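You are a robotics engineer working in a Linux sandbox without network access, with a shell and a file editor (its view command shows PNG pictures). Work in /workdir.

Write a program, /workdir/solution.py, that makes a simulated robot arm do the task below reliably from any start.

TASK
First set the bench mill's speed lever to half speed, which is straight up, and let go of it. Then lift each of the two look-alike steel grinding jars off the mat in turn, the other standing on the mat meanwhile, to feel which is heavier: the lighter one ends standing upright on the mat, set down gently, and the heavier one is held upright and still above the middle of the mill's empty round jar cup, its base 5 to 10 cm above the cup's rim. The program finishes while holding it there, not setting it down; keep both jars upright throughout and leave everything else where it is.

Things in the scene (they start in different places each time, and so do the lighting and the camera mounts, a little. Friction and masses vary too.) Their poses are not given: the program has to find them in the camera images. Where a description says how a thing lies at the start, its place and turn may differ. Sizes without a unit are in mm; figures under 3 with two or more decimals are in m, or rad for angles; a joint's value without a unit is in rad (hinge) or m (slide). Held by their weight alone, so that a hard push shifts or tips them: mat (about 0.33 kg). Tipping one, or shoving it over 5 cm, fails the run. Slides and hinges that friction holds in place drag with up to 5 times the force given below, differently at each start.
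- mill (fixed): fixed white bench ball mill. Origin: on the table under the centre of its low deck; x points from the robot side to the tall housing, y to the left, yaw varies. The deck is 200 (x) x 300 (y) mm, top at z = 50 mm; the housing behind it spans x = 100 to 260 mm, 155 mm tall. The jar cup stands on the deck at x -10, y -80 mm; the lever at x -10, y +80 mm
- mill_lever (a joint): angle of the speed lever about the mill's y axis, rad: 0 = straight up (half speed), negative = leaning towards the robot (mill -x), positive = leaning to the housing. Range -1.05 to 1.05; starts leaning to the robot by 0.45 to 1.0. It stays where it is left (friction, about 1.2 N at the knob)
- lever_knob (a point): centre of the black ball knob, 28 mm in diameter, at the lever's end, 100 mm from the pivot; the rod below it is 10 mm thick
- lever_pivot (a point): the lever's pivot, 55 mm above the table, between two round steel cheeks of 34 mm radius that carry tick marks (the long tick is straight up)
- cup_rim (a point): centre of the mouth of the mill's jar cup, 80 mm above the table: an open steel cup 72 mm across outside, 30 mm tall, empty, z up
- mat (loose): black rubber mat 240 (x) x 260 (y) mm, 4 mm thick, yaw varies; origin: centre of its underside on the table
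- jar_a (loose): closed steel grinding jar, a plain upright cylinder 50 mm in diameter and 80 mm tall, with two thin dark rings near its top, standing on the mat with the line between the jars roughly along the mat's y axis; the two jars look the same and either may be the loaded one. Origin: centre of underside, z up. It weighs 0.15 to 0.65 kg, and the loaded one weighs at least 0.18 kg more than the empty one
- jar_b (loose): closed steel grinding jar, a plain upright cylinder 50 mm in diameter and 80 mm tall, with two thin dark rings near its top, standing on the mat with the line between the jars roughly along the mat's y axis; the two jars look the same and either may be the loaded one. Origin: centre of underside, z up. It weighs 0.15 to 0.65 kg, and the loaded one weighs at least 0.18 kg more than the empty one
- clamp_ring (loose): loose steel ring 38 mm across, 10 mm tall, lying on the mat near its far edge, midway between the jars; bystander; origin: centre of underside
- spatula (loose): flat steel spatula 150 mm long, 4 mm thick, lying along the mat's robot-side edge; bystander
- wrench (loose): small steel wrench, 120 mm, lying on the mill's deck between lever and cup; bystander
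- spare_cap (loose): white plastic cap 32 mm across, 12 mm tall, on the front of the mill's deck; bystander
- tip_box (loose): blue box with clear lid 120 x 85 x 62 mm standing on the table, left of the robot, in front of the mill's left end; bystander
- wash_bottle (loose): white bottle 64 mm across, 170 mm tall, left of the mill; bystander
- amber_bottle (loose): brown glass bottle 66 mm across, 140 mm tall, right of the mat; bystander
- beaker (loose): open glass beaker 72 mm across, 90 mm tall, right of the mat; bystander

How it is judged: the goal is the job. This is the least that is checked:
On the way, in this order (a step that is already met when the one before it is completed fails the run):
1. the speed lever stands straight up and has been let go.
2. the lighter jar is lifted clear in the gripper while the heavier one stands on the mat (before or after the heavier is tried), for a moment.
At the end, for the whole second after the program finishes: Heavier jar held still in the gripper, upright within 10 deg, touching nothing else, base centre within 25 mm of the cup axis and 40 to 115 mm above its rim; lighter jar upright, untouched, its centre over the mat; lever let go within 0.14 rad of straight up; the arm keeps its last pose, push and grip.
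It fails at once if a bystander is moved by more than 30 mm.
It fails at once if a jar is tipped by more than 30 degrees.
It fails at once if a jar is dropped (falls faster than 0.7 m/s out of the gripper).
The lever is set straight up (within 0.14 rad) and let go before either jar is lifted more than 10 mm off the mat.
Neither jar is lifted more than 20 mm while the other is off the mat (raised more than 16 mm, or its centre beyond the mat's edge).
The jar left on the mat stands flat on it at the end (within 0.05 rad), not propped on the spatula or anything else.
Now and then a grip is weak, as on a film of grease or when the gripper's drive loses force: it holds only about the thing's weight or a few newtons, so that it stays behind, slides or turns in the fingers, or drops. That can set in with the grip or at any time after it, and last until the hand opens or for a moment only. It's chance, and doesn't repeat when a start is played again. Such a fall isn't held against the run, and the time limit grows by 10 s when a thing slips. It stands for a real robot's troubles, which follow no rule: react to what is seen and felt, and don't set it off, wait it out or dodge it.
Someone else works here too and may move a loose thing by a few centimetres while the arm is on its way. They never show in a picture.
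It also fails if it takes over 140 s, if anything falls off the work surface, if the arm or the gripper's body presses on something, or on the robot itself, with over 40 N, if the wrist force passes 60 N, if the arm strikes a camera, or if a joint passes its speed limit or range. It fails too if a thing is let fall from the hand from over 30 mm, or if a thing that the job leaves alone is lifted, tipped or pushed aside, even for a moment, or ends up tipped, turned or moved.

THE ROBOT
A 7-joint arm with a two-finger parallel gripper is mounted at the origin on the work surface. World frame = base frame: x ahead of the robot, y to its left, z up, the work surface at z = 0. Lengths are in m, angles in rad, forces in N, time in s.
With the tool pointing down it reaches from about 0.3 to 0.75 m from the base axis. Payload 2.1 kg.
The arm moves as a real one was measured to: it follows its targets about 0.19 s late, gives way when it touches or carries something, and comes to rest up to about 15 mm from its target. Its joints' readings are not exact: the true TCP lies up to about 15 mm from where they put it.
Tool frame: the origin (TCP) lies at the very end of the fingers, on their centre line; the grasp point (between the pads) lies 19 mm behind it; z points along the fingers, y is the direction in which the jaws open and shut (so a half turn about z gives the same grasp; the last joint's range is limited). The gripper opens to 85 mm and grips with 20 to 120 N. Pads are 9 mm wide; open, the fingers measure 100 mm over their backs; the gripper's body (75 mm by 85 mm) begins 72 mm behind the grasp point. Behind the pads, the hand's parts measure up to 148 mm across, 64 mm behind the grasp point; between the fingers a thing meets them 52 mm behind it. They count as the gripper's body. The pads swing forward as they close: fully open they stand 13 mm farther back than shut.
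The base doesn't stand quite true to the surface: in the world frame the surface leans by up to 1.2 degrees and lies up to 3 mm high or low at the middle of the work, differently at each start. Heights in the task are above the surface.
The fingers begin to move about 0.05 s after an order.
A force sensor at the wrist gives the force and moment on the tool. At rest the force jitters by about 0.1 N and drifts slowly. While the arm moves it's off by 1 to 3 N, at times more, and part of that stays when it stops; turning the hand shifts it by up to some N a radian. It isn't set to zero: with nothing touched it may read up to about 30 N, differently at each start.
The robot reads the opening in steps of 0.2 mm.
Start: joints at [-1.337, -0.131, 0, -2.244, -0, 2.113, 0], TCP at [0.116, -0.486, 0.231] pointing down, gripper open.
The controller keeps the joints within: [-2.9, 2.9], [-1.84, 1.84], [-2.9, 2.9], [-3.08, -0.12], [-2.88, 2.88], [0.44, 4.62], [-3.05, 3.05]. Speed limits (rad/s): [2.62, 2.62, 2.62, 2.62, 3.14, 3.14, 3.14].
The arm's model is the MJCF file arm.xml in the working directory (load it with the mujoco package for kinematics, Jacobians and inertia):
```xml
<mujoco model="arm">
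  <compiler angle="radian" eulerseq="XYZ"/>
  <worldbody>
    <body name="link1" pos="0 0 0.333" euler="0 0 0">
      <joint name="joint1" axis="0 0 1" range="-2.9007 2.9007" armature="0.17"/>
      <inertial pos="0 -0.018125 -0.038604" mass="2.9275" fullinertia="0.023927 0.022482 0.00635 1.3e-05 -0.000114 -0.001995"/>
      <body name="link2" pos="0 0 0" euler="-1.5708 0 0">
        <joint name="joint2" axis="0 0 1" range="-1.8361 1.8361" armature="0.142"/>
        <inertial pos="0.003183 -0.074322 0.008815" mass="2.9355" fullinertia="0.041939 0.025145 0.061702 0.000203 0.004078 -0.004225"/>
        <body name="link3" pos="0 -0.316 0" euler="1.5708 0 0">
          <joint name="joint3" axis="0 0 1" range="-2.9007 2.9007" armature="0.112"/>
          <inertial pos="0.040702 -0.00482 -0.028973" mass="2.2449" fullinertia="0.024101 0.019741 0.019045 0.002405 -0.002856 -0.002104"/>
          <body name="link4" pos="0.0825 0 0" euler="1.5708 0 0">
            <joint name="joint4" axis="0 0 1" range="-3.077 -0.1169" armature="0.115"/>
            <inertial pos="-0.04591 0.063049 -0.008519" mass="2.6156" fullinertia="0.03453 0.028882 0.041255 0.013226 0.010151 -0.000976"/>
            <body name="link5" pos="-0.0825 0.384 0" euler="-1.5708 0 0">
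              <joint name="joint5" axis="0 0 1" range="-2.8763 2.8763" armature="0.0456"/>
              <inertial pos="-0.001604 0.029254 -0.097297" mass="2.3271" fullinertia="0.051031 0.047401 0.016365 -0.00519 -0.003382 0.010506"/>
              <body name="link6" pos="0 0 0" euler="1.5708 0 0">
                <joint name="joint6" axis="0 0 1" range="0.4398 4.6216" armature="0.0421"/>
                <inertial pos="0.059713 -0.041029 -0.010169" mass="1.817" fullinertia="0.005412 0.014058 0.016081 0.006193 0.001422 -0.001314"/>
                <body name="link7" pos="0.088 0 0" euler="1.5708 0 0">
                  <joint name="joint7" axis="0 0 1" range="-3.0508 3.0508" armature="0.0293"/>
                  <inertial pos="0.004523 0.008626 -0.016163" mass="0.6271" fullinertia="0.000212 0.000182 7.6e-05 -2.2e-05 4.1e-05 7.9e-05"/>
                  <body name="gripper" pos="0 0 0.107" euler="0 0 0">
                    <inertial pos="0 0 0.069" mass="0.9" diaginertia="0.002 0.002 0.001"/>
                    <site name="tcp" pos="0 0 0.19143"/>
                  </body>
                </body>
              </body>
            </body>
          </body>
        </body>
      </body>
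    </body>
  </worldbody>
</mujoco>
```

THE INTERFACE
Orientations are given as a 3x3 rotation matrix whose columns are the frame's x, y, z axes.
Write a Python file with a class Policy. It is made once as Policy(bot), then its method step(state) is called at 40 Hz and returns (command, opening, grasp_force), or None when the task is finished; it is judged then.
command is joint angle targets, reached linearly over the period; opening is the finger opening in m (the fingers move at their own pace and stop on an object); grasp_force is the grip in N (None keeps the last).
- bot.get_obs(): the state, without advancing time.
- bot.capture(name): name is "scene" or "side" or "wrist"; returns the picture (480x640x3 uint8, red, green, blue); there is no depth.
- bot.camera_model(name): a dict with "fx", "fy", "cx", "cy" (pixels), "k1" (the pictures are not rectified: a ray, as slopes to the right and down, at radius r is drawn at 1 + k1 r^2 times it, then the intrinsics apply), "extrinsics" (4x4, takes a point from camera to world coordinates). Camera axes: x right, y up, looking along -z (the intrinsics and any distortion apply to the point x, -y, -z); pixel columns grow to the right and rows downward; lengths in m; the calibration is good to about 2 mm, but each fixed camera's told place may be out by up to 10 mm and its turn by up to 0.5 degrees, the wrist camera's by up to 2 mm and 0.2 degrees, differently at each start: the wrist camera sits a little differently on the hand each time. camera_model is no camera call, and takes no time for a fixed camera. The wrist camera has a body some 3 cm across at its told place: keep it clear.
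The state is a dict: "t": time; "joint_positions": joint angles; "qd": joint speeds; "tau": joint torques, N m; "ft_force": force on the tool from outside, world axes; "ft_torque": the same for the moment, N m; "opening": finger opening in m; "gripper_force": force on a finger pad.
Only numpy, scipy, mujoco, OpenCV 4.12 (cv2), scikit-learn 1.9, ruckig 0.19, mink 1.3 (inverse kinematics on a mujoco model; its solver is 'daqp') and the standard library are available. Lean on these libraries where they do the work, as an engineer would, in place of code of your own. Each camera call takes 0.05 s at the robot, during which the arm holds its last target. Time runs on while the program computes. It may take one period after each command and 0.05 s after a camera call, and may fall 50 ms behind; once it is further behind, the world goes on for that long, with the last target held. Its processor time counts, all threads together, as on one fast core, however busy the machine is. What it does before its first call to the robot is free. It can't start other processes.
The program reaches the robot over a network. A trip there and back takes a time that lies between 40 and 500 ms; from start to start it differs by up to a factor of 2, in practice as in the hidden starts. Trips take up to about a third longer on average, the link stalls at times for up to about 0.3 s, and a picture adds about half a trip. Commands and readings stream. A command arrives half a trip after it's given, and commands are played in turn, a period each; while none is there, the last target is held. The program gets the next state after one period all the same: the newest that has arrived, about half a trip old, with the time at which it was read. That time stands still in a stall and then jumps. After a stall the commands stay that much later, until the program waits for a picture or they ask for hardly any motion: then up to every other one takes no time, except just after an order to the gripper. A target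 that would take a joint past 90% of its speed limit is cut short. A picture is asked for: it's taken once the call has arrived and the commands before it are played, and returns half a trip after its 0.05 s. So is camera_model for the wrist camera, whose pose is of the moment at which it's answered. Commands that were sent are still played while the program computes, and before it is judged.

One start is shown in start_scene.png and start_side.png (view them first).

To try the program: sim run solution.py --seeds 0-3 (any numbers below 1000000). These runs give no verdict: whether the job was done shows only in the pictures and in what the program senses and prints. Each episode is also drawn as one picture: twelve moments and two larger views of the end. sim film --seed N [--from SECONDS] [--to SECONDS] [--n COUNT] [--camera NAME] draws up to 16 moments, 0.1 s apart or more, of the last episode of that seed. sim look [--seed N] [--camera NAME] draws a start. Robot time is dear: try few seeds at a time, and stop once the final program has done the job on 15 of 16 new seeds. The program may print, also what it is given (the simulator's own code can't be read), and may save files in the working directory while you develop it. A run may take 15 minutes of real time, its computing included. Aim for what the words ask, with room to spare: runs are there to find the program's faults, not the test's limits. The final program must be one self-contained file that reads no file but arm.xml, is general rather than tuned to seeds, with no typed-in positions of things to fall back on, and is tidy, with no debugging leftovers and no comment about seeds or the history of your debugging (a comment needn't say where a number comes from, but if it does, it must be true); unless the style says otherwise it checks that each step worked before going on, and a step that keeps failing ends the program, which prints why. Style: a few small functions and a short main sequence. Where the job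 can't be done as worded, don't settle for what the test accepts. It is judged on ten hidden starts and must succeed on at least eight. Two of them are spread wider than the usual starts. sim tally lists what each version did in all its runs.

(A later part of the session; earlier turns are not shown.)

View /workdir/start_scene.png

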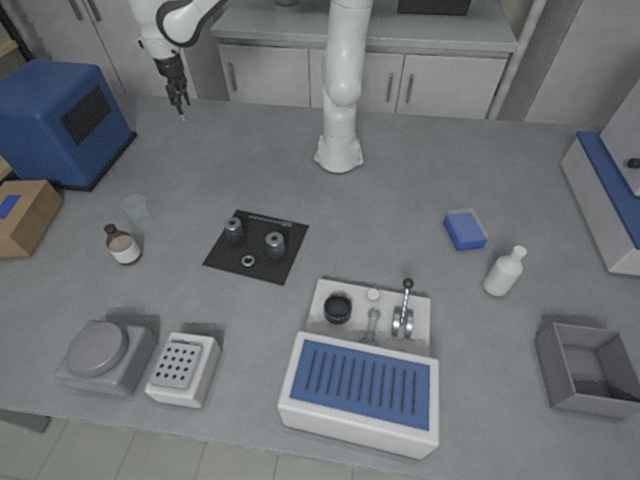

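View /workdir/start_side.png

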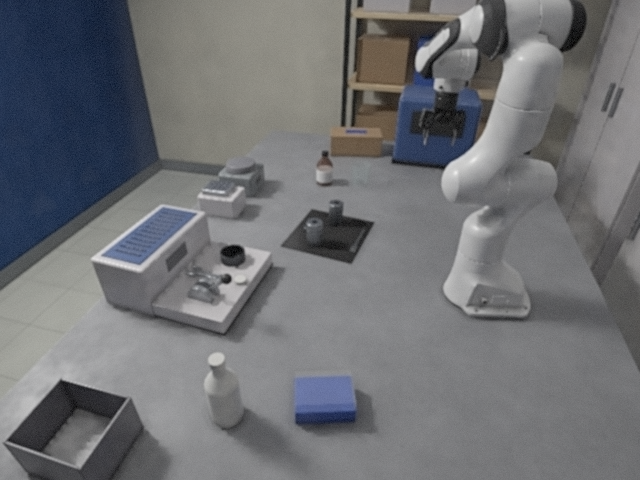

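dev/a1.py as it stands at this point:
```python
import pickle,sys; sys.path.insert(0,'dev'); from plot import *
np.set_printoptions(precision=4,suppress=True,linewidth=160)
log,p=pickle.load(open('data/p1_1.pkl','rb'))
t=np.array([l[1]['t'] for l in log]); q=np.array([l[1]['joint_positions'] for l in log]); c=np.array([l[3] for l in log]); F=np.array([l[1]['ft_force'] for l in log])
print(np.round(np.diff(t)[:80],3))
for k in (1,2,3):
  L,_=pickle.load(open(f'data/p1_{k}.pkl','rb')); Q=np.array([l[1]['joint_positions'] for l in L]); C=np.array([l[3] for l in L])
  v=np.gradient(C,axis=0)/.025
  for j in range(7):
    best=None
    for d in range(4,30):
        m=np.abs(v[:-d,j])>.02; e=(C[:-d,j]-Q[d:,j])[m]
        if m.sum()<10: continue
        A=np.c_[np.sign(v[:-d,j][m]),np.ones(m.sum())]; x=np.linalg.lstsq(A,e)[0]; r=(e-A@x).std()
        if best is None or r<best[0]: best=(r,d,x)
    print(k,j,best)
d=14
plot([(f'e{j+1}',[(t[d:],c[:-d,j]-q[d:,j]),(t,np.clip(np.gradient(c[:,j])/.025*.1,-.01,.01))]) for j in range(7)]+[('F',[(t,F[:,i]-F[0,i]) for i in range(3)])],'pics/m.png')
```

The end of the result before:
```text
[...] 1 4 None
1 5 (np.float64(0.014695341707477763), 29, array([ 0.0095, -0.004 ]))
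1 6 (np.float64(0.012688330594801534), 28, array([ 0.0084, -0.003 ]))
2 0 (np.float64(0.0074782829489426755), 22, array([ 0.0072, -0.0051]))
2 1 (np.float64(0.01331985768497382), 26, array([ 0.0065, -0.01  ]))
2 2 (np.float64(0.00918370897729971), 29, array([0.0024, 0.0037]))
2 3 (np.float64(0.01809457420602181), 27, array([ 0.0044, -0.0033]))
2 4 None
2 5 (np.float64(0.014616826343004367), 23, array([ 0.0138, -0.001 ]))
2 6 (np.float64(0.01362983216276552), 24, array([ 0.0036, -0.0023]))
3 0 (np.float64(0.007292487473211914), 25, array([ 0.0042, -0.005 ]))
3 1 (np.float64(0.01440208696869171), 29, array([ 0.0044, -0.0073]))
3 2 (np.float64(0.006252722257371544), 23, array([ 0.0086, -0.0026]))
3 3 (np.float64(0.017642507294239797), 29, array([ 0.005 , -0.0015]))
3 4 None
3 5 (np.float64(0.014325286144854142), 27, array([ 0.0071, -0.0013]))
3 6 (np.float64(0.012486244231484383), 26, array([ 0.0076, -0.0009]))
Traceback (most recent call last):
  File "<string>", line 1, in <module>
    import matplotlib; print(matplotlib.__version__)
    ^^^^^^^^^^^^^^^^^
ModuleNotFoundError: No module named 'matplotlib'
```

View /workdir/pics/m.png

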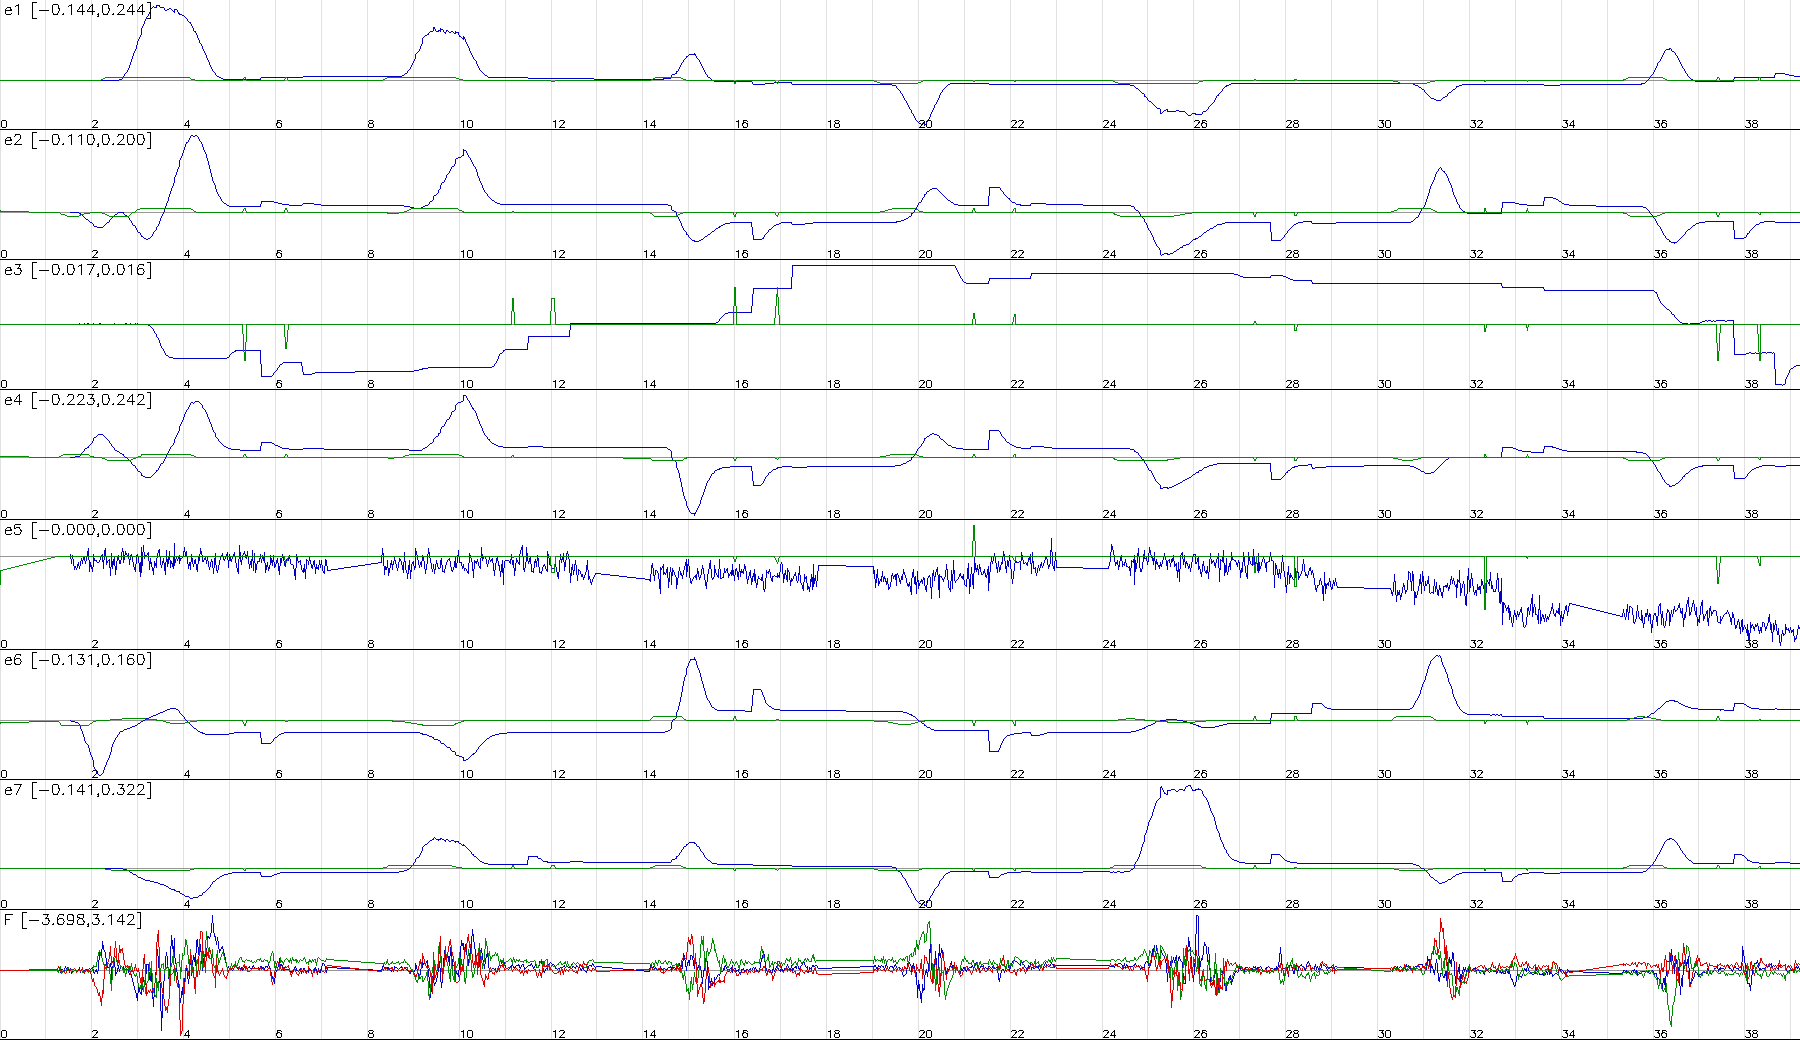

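```bash
cd /workdir; cat > dev/a2.py <<'E'
import pickle,numpy as np
np.set_printoptions(precision=4,suppress=True,linewidth=160)
for k in (1,2,3):
  L,_=pickle.load(open(f'data/p1_{k}.pkl','rb')); Q=np.array([l[1]['joint_positions'] for l in L]); C=np.array([l[3] for l in L]); tags=[l[0] for l in L]
  F=np.array([l[1]['ft_force'] for l in L]); t=np.array([l[1]['t'] for l in L])
  print(k)
  for i in range(1,len(L)):
    if i==len(L)-1 or tags[i+1]!=tags[i]:
        j=i-73
        print(tags[i],C[j]-Q[j],C[i]-Q[i],F[j-8:j].mean(0)-F[0],F[i-8:i].mean(0)-F[0])
  # first-order + deadband fit
  from scipy.optimize import minimize
  for j in (0,1,3,5,6):
    best=None
    for d in range(6,26):
      def sim(p):
        x=Q[0,j]; o=[]
        for c in C[:-d,j]:
            e=c-x; x+=np.sign(e)*max(abs(e)-p[0],0)*p[1]; o.append(x)
        return np.array(o)-Q[d:,j]
      from scipy.optimize import least_squares
      r=least_squares(sim,[.01,.15]); 
      if best is None or r.cost<best[0]: best=(r.cost,d,r.x,r.fun.std())
    print('  ',j,best[1:])
E
python dev/a2.py
```

```text
1
 [ 0.0212 -0.0302 -0.0169 -0.0384 -0.0001  0.0309  0.0232] [ 0.     -0.0474  0.      0.1185 -0.     -0.1682  0.    ] [-0.0086 -0.0157  0.1677] [-0.0061  0.0752 -0.4619]
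mat0 [ 0.0046  0.0144 -0.0072  0.0286  0.     -0.0273 -0.0157] [ 0.0118  0.0178 -0.0133  0.0324 -0.     -0.028  -0.0144] [0.1798 0.4581 0.1329] [ 0.0684  0.5865 -0.0652]
mill0 [ 0.0086  0.0204 -0.007   0.0383  0.     -0.0283  0.0156] [ 0.0049  0.0206  0.0002  0.0383 -0.     -0.0274  0.0215] [0.2881 0.4603 0.2021] [0.1324 0.4556 0.1165]
mill1 [-0.0027 -0.0254  0.0032 -0.0357 -0.      0.025   0.0168] [-0.0131 -0.0263  0.0163 -0.0346 -0.      0.0244  0.0067] [ 0.0623  0.4033 -0.0905] [ 0.1566  0.6222 -0.0809]
mill2 [-0.0096  0.0174  0.0112  0.0317 -0.     -0.0235 -0.0113] [-0.0131  0.0198  0.0139  0.0357  0.     -0.0278 -0.0143] [ 0.08    0.4978 -0.0165] [0.2774 0.5648 0.2088]
mat1 [-0.0104 -0.0251  0.013  -0.0227  0.     -0.0064  0.0196] [-0.0085 -0.0274  0.0113 -0.0331 -0.0001  0.0275  0.0194] [ 0.0898 -0.0578  0.0361] [ 0.144  -0.0812  0.0518]
mat2 [-0.0117 -0.0019  0.0112  0.0015 -0.0001  0.0144 -0.0149] [-0.0129  0.0191  0.0092  0.0248 -0.0001  0.0056 -0.0167] [-0.039  -0.0578  0.153 ] [-0.076  -0.435  -0.1114]
mat3 [-0.0023 -0.0247  0.0008 -0.0309 -0.0001  0.0266  0.017 ] [ 0.0134 -0.026  -0.0114 -0.0313 -0.0001  0.0265  0.0192] [-0.0521 -0.0971  0.257 ] [ 0.0914 -0.0247  0.2622]
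   0 (25, array([0.0082, 0.4012]), np.float64(0.004339057491964937))
   1 (25, array([0.0198, 0.192 ]), np.float64(0.007570365065906923))
   3 (24, array([0.0275, 0.1516]), np.float64(0.009709122470781578))
   5 (24, array([0.0211, 0.2166]), np.float64(0.008249186258781236))
   6 (22, array([0.0164, 0.1605]), np.float64(0.00462771589022216))
2
 [ 0.0276 -0.026  -0.0208 -0.0282 -0.0002  0.0256  0.0229] [ 0.     -0.04   -0.      0.0991  0.     -0.1403  0.    ] [-0.1651  0.0446 -0.112 ] [ 0.2492 -0.1283 -1.2806]
mat0 [ 0.0053  0.0122 -0.0075  0.0197 -0.     -0.0065 -0.0154] [ 0.0127  0.0161 -0.0133  0.0267  0.     -0.0197 -0.0134] [0.1628 0.123  0.1596] [-0.0851  0.0385 -0.0509]
mill0 [ 0.0109  0.0167 -0.0071  0.031   0.     -0.0257  0.0184] [ 0.0062  0.0176  0.001   0.0316 -0.     -0.0254  0.0225] [-0.0157  0.0371 -0.1238] [ 0.1022 -0.0157  0.003 ]
mill1 [-0.0002 -0.0047  0.0018 -0.0061 -0.      0.0174  0.0184] [-0.0095 -0.0248  0.0113 -0.0325 -0.0001  0.0264  0.0111] [-0.1232  0.1474 -0.0013] [-0.0194 -0.154  -0.0342]
mill2 [-0.0111 -0.0251  0.0114 -0.029  -0.      0.0239 -0.0141] [-0.0183 -0.0219  0.0182 -0.0227 -0.0001  0.0202 -0.0142] [0.0451 0.1575 0.0181] [0.0692 0.0842 0.1018]
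mat1 [-0.0136  0.0144  0.0149  0.0269 -0.0001 -0.0219  0.0191] [-0.0073  0.0146  0.0108  0.0273 -0.0001 -0.022   0.0201] [-0.2281 -0.1013  0.2114] [-0.2895 -0.3834  0.0952]
mat2 [-0.0117 -0.0044  0.0107 -0.0033 -0.0002  0.0176 -0.015 ] [-0.0115 -0.0257  0.0065 -0.0304 -0.0001  0.0268 -0.0173] [-0.074  -0.0583  0.0622] [-0.1006  0.0501  0.054 ]
mat3 [ 0.0013 -0.0252 -0.0014 -0.0286 -0.0001  0.0267  0.0178] [ 0.0143 -0.0257 -0.0114 -0.0282 -0.0001  0.0256  0.0195] [-0.0514 -0.2434 -0.0517] [ 0.0015  0.0445 -0.0476]
   0 (20, array([0.0103, 0.388 ]), np.float64(0.005000560702336296))
   1 (21, array([0.0152, 0.213 ]), np.float64(0.009034194470911156))
   3 (20, array([0.0249, 0.1754]), np.float64(0.009169103032381465))
   5 (21, array([0.0194, 0.3993]), np.float64(0.00989878633387716))
   6 (18, array([0.0169, 0.1747]), np.float64(0.005014499235081335))
3
 [ 0.0282 -0.0291 -0.0215 -0.0293 -0.0002  0.0268  0.0235] [ 0.     -0.0454 -0.0001  0.1133 -0.     -0.1611  0.0001] [-0.2594  0.0103 -0.0448] [-0.0925 -0.1507 -0.6709]
mat0 [ 0.0056  0.0148 -0.0086  0.0172  0.      0.0047 -0.0158] [ 0.0128  0.0165 -0.0139  0.0178 -0.      0.0074 -0.0132] [-0.4119  0.0233 -0.0536] [-0.1378  0.0089 -0.2361]
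mill0 [ 0.009   0.0173 -0.0071  0.033  -0.     -0.0273  0.0161] [ 0.0033  0.0175  0.0026  0.0324 -0.0001 -0.0264  0.0218] [-0.2816 -0.1374 -0.1406] [-0.0961 -0.0117 -0.4593]
mill1 [-0.0026 -0.025   0.0027 -0.033  -0.0001  0.0236  0.0172] [-0.0113 -0.0261  0.0127 -0.0328 -0.0001  0.024   0.0084] [-0.3815 -0.1528 -0.227 ] [-0.1533 -0.0972 -0.3624]
mill2 [-0.0093  0.0164  0.0106  0.0239 -0.0001 -0.0045 -0.0128] [-0.014   0.0167  0.0145  0.0304 -0.0001 -0.0267 -0.014 ] [-0.1231  0.2033 -0.0706] [0.0712 0.0877 0.0015]
mat1 [-0.0123 -0.0247  0.0134 -0.0177 -0.0001 -0.0063  0.0186] [-0.0135 -0.0267  0.0143 -0.0273 -0.0001  0.0258  0.0181] [ 0.1359 -0.0673 -0.257 ] [ 0.1156 -0.232  -0.2505]
mat2 [-0.0163  0.0019  0.0134  0.0057 -0.0001  0.0133 -0.0155] [-0.0176  0.017   0.0126  0.0184 -0.0002  0.0071 -0.0172] [ 0.0348  0.1108 -0.0155] [0.1431 0.0305 0.0296]
mat3 [ 0.0018 -0.0238 -0.0024 -0.0256 -0.0002  0.0253  0.0175] [ 0.0149 -0.0265 -0.0122 -0.0268 -0.0002  0.025   0.0196] [ 0.2797 -0.1366 -0.0561] [ 0.302  -0.0208 -0.0509]
   0 (23, array([0.01  , 0.4508]), np.float64(0.0049929397208049045))
   1 (23, array([0.0191, 0.1871]), np.float64(0.006485691074366814))
   3 (22, array([0.0224, 0.1514]), np.float64(0.009592985920874222))
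   5 (23, array([0.0192, 0.261 ]), np.float64(0.007231464583884922))
   6 (21, array([0.0163, 0.1844]), np.float64(0.004950699147076705))
scipy/optimize/_lsq/trf.py:527: RuntimeWarning: overflow encountered in dot
  cost_new = 0.5 * np.dot(f_new, f_new)
```

```bash
cd /workdir; cat > dev/vis.py <<'E'
import itertools
import cv2, numpy as np
from scipy.optimize import least_squares
from scipy.ndimage import map_coordinates
from scipy.spatial.transform import Rotation
UP=np.array([0,0,1.])
PIVOT=np.array([-.01,.08,.055]); CUP=np.array([-.01,-.08,.08])
def turn(yaw):
    c,s=np.cos(yaw),np.sin(yaw); return np.array([[c,-s,0],[s,c,0],[0,0,1]])
class View:
    def __init__(self,image,model,pose=None):
        self.image,self.k1=image,model['k1']
        self.pose=np.array(model['extrinsics'] if pose is None else pose)
        self.focal=np.array([model['fx'],model['fy']]); self.centre=np.array([model['cx'],model['cy']])
        self.grey=cv2.GaussianBlur(cv2.cvtColor(image,cv2.COLOR_RGB2GRAY).astype('f4'),(0,0),0.8)
    def project(self,points):
        local=(points-self.pose[:3,3])@self.pose[:3,:3]
        ray=local[...,:2]*[1,-1]/-local[...,2:]
        return ray*(1+self.k1*np.minimum((ray**2).sum(-1,keepdims=True),2))*self.focal+self.centre
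    def sample(self,px):
        return map_coordinates(self.grey,[px[...,1],px[...,0]],order=1,mode='nearest')
def circle(centre,radius,bright,axis=UP,n=40):
    u=np.cross(axis,[1,0,0]); u/=np.linalg.norm(u); v=np.cross(axis,u)/np.linalg.norm(axis)
    a=np.linspace(0,2*np.pi,n,endpoint=False)[:,None]; out=np.cos(a)*u+np.sin(a)*v
    return np.stack([centre+radius*out,bright*out])
def box(frame,hx,hy,z,sides):
    pts=[]
    for sx,sy in sides:
        for s in np.linspace(-.9,.9,24):
            pts.append([frame[:3]+turn(frame[3])@[hx*(sx or s),hy*(sy or s),z],turn(frame[3])@[sx,sy,0]])
    return np.swapaxes(pts,0,1)
def at(frame,p): return frame[:3]+turn(frame[3])@p
def knob_at(m,a): return at(m,PIVOT+.1*np.array([np.sin(a),0,np.cos(a)]))
def deck(m):
    e=box(m,.1,.15,.047,[(-1,0),(0,1),(0,-1)]); e[1]*=-1
    return np.hstack([e,circle(at(m,CUP),.036,1)])
def mat(m): return box(m,.12,.13,0.004,[(-1,0),(1,0),(0,1),(0,-1)])
def lid(p): return np.hstack([circle(p,.025,-1),circle(p,.010,1,n=20)])
def ball(v,p): return circle(p,.014,1,p-v.pose[:3,3])
def contrast(v,pts,dirs,gap):
    return np.tanh((v.sample(v.project(pts+gap*dirs))-v.sample(v.project(pts-gap*dirs)))/25).mean(-1)
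def scan(v,outline,reach,step):
    g=np.arange(-reach,reach+step/2,step); sh=np.array([[x,y,0] for x in g for y in g])
    sc=contrast(v,outline[0]+sh[:,None],outline[1],max(step,.003)); o=np.argsort(-sc); return sh[o],sc[o]
def fit(v,shape,p,reach=(8,4,3)):
    for r in reach:
        pts,d=shape(p); px=v.project(pts); n=v.project(pts+1e-3*d)-px; n/=np.linalg.norm(n,axis=1,keepdims=True)
        s=np.arange(-r,r+.1,.25); line=px[:,None]+s[:,None]*n[:,None]
        g=v.sample(line+.75*n[:,None])-v.sample(line-.75*n[:,None])
        ok=g.max(1)>5; edge=px+s[g.argmax(1),None]*n
        res=lambda q:((v.project(shape(q)[0])-edge)*n).sum(1)[ok]
        sol=least_squares(res,p,loss='cauchy',f_scale=.7,x_scale='jac'); p=sol.x
    return p,(np.abs(sol.fun)<1.2).sum()/len(ok)
E
cat > dev/t1.py <<'E'
import sys,pickle,time; sys.path.insert(0,'dev'); from vis import *
np.set_printoptions(precision=4,suppress=True,linewidth=160)
G={1:([.5629,-.2032,0,-.05],[.6604,.156,0,.1732]),2:([.5186,-.1381,0,-.211],[.5278,.2725,0,-.1526]),3:([.4207,-.221,0,-.161],[.6335,.0948,0,.037])}
def draw(im,v,o):
    for p in v.project(o[0]): cv2.circle(im,tuple(np.round(p*16).astype(int)),12,(0,0,255),-1,16,4)
for k in (1,2,3):
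    _,P=pickle.load(open(f'data/p1_{k}.pkl','rb')); ims=[]
    for n in ('mill0','mill1','mill2'):
        t=time.time()
        v=View(*P[n][:2]); m=np.array(G[k][1]); sh,sc=scan(v,deck(m),.048,.004); m[:3]+=sh[0]
        m,s=fit(v,deck,m); A=np.arange(-1.05,1.05,.02); a=A[np.argmax([contrast(v,*ball(v,knob_at(m,a)),.003) for a in A])]
        (a,),s2=fit(v,lambda a:ball(v,knob_at(m,a[0])),[a]); kb,s3=fit(v,lambda p:ball(v,p),knob_at(m,a))
        cup,s4=fit(v,lambda p:circle(p,.036,1),at(m,CUP))
        print(k,n,m,round(sc[0],2),round(s,2),'a',round(a,3),s2,knob_at(m,a),kb,s3,'cup',cup-at(m,CUP),round(time.time()-t,2))
        im=v.image[...,::-1].copy(); draw(im,v,deck(m)); draw(im,v,ball(v,knob_at(m,a))); ims.append(im)
    for n in ('mat0','mat1','mat2','mat3'):
        t=time.time()
        v=View(*P[n][:2]); m=np.array(G[k][0]); sh,sc=scan(v,mat(m),.048,.004); m[:3]+=sh[0]; m,s=fit(v,mat,m); print(k,n,m,s)
        im=v.image[...,::-1].copy(); draw(im,v,mat(m))
        c=at(m,[0,0,.084]); sh,sc=scan(v,lid(c),.135,.003)
        for i in range(2):
            p,s=fit(v,lid,c+sh[0],(4,3)); p2,_=fit(v,lambda p:circle(p,.025,-1),p,(3,)); p3,_=fit(v,lambda p:circle(p,.01,1),p,(3,)); print('    ',p,round(sc[0],2),round(s,2),p2,p3); draw(im,v,lid(p)); keep=np.linalg.norm(sh-sh[0],axis=1)>.045; sh,sc=sh[keep],sc[keep]
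        print('     next',sc[0],round(time.time()-t,2))
        if n!='mat3': ims.append(im)
    cv2.imwrite(f'pics/m{k}.png',np.vstack([np.hstack(ims[:3]),np.hstack(ims[3:])]))
E
python dev/t1.py
```

View /workdir/pics/m3.png

```text
1 mill0 [0.6569 0.1516 0.0038 0.1805] 0.99 0.93 a -0.534 0.3 [0.5827 0.2194 0.1449] [0.5818 0.2246 0.1347] 1.0 cup [ 0.0007  0.0003 -0.0021] 0.22
1 mill1 [0.6553 0.1542 0.0065 0.1862] 0.86 0.71 a -0.514 0.225 [0.5823 0.2219 0.1485] [0.5842 0.2248 0.1391] 1.0 cup [ 0.0035  0.0002 -0.003 ] 0.23
1 mill2 [0.6555 0.153  0.0032 0.1826] 0.82 0.71 a -0.52 0.2 [0.5823 0.2208 0.145 ] [0.5809 0.1879 0.1894] 0.15 cup [ 0.0009  0.0008 -0.0026] 0.18
1 mat0 [ 0.556  -0.2144  0.0038 -0.0412] 1.0
     [ 0.527  -0.2944  0.0831] 1.0 1.0 [ 0.527  -0.2943  0.0831] [ 0.5269 -0.2941  0.0855]
     [ 0.5951 -0.1361  0.0798] 0.99 1.0 [ 0.5949 -0.1362  0.0795] [ 0.5956 -0.1359  0.0794]
     next 0.40841606 0.31
1 mat1 [ 0.5536 -0.2142  0.0051 -0.0419] 0.8958333333333334
     [ 0.5916 -0.1383  0.08  ] 1.0 1.0 [ 0.5915 -0.1383  0.0797] [ 0.5918 -0.1384  0.0804]
     [ 0.5231 -0.2976  0.0803] 0.91 0.87 [ 0.5231 -0.2973  0.0804] [ 0.5236 -0.2959  0.0862]
     next 0.3731821 0.31
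1 mat2 [ 0.5535 -0.2122  0.0041 -0.0329] 0.5
     [ 0.5236 -0.2935  0.0829] 0.78 0.68 [ 0.5235 -0.2933  0.083 ] [ 0.5244 -0.2911  0.0897]
     [ 0.5928 -0.1334  0.0775] 0.65 0.42 [ 0.5933 -0.1333  0.0755] [ 0.5962 -0.1307  0.0628]
     next 0.3802842 0.42
1 mat3 [ 0.5561 -0.2101  0.0044 -0.0362] 0.6145833333333334
     [ 0.5937 -0.1363  0.0834] 1.0 0.85 [ 0.5937 -0.1363  0.0831] [ 0.593  -0.1352  0.0876]
     [ 0.6559 -0.2199  0.0849] 0.38 0.17 [ 0.6555 -0.22    0.084 ] [ 0.6709 -0.2403  0.0557]
     next 0.31264058 0.31
2 mill0 [ 0.5403  0.2653  0.0091 -0.164 ] 0.87 0.76 a -0.644 0.625 [0.4842 0.3557 0.1441] [0.4855 0.3582 0.1333] 1.0 cup [ 0.0005 -0.0022 -0.0071] 0.19
2 mill1 [ 0.54    0.268   0.0102 -0.1687] 0.76 0.73 a -0.638 0.275 [0.4849 0.3586 0.1455] [0.4875 0.3568 0.1355] 1.0 cup [ 0.0017 -0.0036 -0.0054] 0.22
2 mill2 [ 0.5388  0.2657  0.0051 -0.1614] 0.74 0.72 a -0.598 0.2 [0.4862 0.3554 0.1427] [0.5015 0.3953 0.0873] 0.325 cup [ 0.0003  0.     -0.0008] 0.21
2 mat0 [ 0.5208 -0.1575  0.0025 -0.2196] 0.9791666666666666
     [ 0.5016 -0.1081  0.0809] 1.0 0.98 [ 0.5014 -0.1081  0.0819] [ 0.5036 -0.1072  0.0701]
     [ 0.5421 -0.2204  0.0841] 1.0 0.95 [ 0.5419 -0.2202  0.0843] [ 0.5451 -0.2226  0.0751]
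     next 0.4616071 0.29
2 mat1 [ 0.5197 -0.1603  0.0021 -0.2202] 0.9583333333333334
     [ 0.5401 -0.224   0.0841] 1.0 0.97 [ 0.54   -0.2234  0.0849] [ 0.5408 -0.2285  0.0762]
     [ 0.4988 -0.1123  0.0808] 1.0 1.0 [ 0.4989 -0.1121  0.0817] [ 0.4985 -0.1138  0.0733]
     next 0.37192276 0.25
2 mat2 [ 0.5198 -0.1574  0.0017 -0.2172] 0.6666666666666666
     [ 0.4987 -0.1086  0.0819] 1.0 0.98 [ 0.4988 -0.1085  0.0819] [ 0.4985 -0.1086  0.081 ]
     [ 0.5405 -0.2212  0.0834] 1.0 0.97 [ 0.5404 -0.2208  0.0836] [ 0.5406 -0.2217  0.0834]
     next 0.4004731 0.26
2 mat3 [ 0.5219 -0.1563  0.0037 -0.2163] 0.6041666666666666
     [ 0.5005 -0.1106  0.0829] 1.0 0.92 [ 0.5006 -0.1102  0.0832] [ 0.5003 -0.1106  0.0838]
     [ 0.4321 -0.1127  0.0727] 0.37 0.22 [ 0.4352 -0.1082  0.0799] [ 0.4246 -0.123   0.0537]
     next 0.34736487 0.29
3 mill0 [0.64   0.0867 0.0079 0.0301] 0.95 0.94 a -0.805 0.425 [0.5556 0.1642 0.1322] [0.5553 0.1697 0.119 ] 0.975 cup [ 0.0001 -0.0002 -0.0021] 0.18
3 mill1 [0.639  0.0898 0.0107 0.0457] 0.75 0.68 a -0.78 0.3 [0.5551 0.166  0.1367] [0.5582 0.1686 0.1242] 1.0 cup [ 0.0013 -0.0007 -0.0021] 0.21
3 mill2 [0.6388 0.0886 0.0063 0.0355] 0.76 0.64 a -0.777 0.275 [0.5559 0.1657 0.1326] [0.5543 0.1669 0.1329] 0.5 cup [-0.0002  0.0003 -0.    ] 0.17
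3 mat0 [ 0.4124 -0.2336  0.0014 -0.1629] 0.9166666666666666
     [ 0.4165 -0.2042  0.0782] 1.0 1.0 [ 0.4164 -0.2042  0.0787] [ 0.4181 -0.2038  0.0708]
     [ 0.3574 -0.3     0.0786] 1.0 1.0 [ 0.3574 -0.2997  0.0792] [ 0.3576 -0.301   0.074 ]
     next 0.39528227 0.27
3 mat1 [ 0.4125 -0.2337  0.0004 -0.166 ] 0.90625
     [ 0.415  -0.2065  0.0785] 1.0 0.98 [ 0.415  -0.2063  0.0788] [ 0.415  -0.2078  0.0728]
     [ 0.3554 -0.3036  0.074 ] 0.77 0.73 [ 0.3554 -0.3036  0.0734] [ 0.355  -0.3051  0.0738]
     next 0.417859 0.3
3 mat2 [ 0.4137 -0.2315 -0.0005 -0.1631] 0.6041666666666666
     [ 0.4158 -0.2026  0.0799] 1.0 0.92 [ 0.4159 -0.2024  0.0798] [ 0.4156 -0.2027  0.0806]
     [ 0.3562 -0.2996  0.0766] 0.64 0.6 [ 0.3561 -0.2998  0.0754] [ 0.3575 -0.2981  0.0826]
     next 0.3251905 0.3
3 mat3 [ 0.4164 -0.2298  0.0012 -0.1613] 0.6354166666666666
     [ 0.4179 -0.2044  0.0813] 1.0 0.87 [ 0.418  -0.204   0.0816] [ 0.4178 -0.2032  0.0844]
     [ 0.3405 -0.189   0.1012] 0.36 0.22 [ 0.3395 -0.1913  0.096 ] [ 0.3351 -0.1959  0.088 ]
     next 0.33297175 0.32
```

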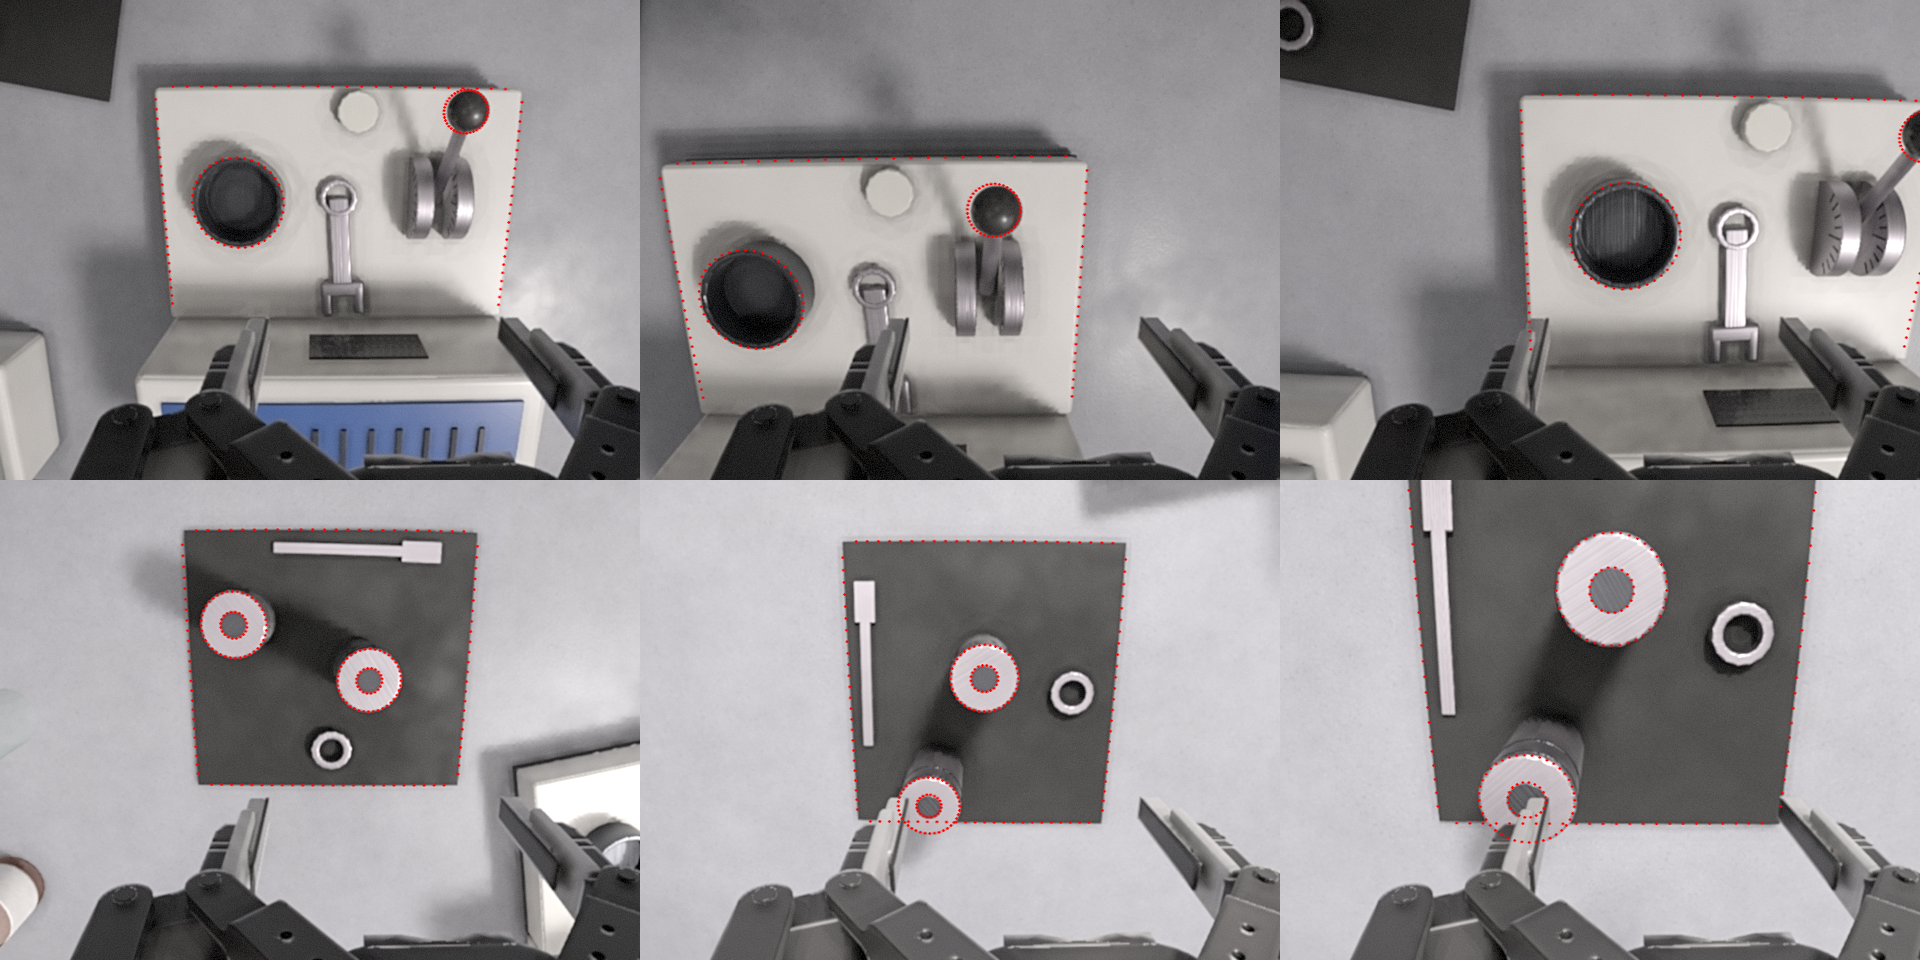

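```bash
cd /workdir; cat > dev/t2.py <<'E'
exec(open('dev/t1.py').read().split('for k in (1,2,3)')[0])
def six(shape):
    def f(p):
        o=shape(np.r_[0,0,0,p[3]]); R=Rotation.from_rotvec([p[4],p[5],0]).as_matrix(); o=o@R.T; o[0]+=p[:3]; return o
    return f
def ray(v,p): d=p-v.pose[:3,3]; return v.pose[:3,3],d/np.linalg.norm(d)
def tri(rs):
    A=sum(np.eye(3)-np.outer(d,d) for o,d in rs); b=sum((np.eye(3)-np.outer(d,d))@o for o,d in rs); return np.linalg.solve(A,b)
def edges(m):
    e=box(m,.1,.15,.05,[(-1,0),(0,1),(0,-1)]); e[1]*=-1
    return np.hstack([e,circle(at(m,CUP),.036,1)])
for k in (1,2,3):
    _,P=pickle.load(open(f'data/p1_{k}.pkl','rb')); rs=[]
    for n in ('mill0','mill1','mill2'):
        v=View(*P[n][:2]); m=np.array(G[k][1]); sh,sc=scan(v,deck(m),.048,.004); m[:3]+=sh[0]
        m,s=fit(v,deck,m); m6,s6=fit(v,six(edges),np.r_[m,0,0]); print(k,n,m6,s6)
        A=np.arange(-1.05,1.05,.02); a=A[np.argmax([contrast(v,*ball(v,knob_at(m,a)),.003) for a in A])]
        if n!='mill2':
            kb,s3=fit(v,lambda p:ball(v,p),knob_at(m,a)); rs.append(ray(v,kb))
            R=Rotation.from_rotvec([m6[4],m6[5],0]).as_matrix()@turn(m6[3]); l=(kb-m6[:3])@R-PIVOT; print('   knob',kb,l,np.linalg.norm(l))
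    print('  tri',tri(rs))
    for n in ('mat0','mat1'):
        v=View(*P[n][:2]); m=np.array(G[k][0]); sh,sc=scan(v,mat(m),.048,.004); m[:3]+=sh[0]; m,s=fit(v,six(mat),np.r_[m,0,0]); print(k,n,m,s)
    if k==3:
        im=P['mill1'][0][...,::-1]; cv2.imwrite('pics/m.png',cv2.resize(im[130:440,0:480],None,fx=3,fy=3,interpolation=cv2.INTER_CUBIC))
E
python dev/t2.py
```

View /workdir/pics/m.png

```text
1 mill0 [ 0.6566  0.1514  0.0013  0.1817 -0.0091  0.008 ] 0.9732142857142857
   knob [0.5818 0.2246 0.1347] [-0.0516  0.0045  0.0784] 0.09399370236207089
1 mill1 [ 0.655   0.1542  0.0029  0.185  -0.0085  0.0009] 0.7053571428571429
   knob [0.5842 0.2249 0.139 ] [-0.0469  0.0013  0.0816] 0.09415791186265834
1 mill2 [ 0.6546  0.1527  0.0013  0.1826 -0.0114  0.018 ] 0.8035714285714286
  tri [0.5826 0.2233 0.1421]
1 mat0 [ 0.5562 -0.2137  0.0042 -0.0419 -0.0191  0.01  ] 1.0
1 mat1 [ 0.5538 -0.2138  0.0043 -0.0416 -0.0194  0.0084] 0.90625
2 mill0 [ 0.5412  0.2653  0.0064 -0.1615  0.021  -0.0178] 0.9553571428571429
   knob [0.4855 0.3581 0.1334] [-0.0581  0.0057  0.071 ] 0.0919211665724145
2 mill1 [ 0.5414  0.2679  0.0097 -0.1576  0.027  -0.0222] 0.9464285714285714
   knob [0.4875 0.3568 0.1354] [-0.055   0.0031  0.0695] 0.08868993107718649
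2 mill2 [ 0.5391  0.2671  0.0071 -0.161   0.0198 -0.0051] 0.7589285714285714
  tri [0.4851 0.3562 0.141 ]
2 mat0 [ 0.5207 -0.1575  0.0024 -0.2198  0.0003 -0.0037] 0.96875
2 mat1 [ 0.5194 -0.1601  0.0018 -0.2199 -0.0061 -0.0126] 0.9791666666666666
3 mill0 [ 0.6411  0.0865  0.0056  0.0328  0.0005 -0.0162] 0.9821428571428571
   knob [0.5553 0.1697 0.1191] [-0.0712  0.0059  0.0599] 0.09321815444124008
3 mill1 [ 0.6397  0.0894  0.0094  0.048  -0.0027 -0.0052] 0.6785714285714286
   knob [0.5582 0.1686 0.1242] [-0.067   0.0027  0.0604] 0.0902485506505411
3 mill2 [ 0.64    0.0882  0.0058  0.0365 -0.0072 -0.0199] 0.7410714285714286
  tri [0.5561 0.1673 0.1299]
3 mat0 [ 0.412  -0.2331  0.0001 -0.1651 -0.0079 -0.0265] 0.9895833333333334
3 mat1 [ 0.4119 -0.2334 -0.0001 -0.1659 -0.0134 -0.0213] 0.90625
```

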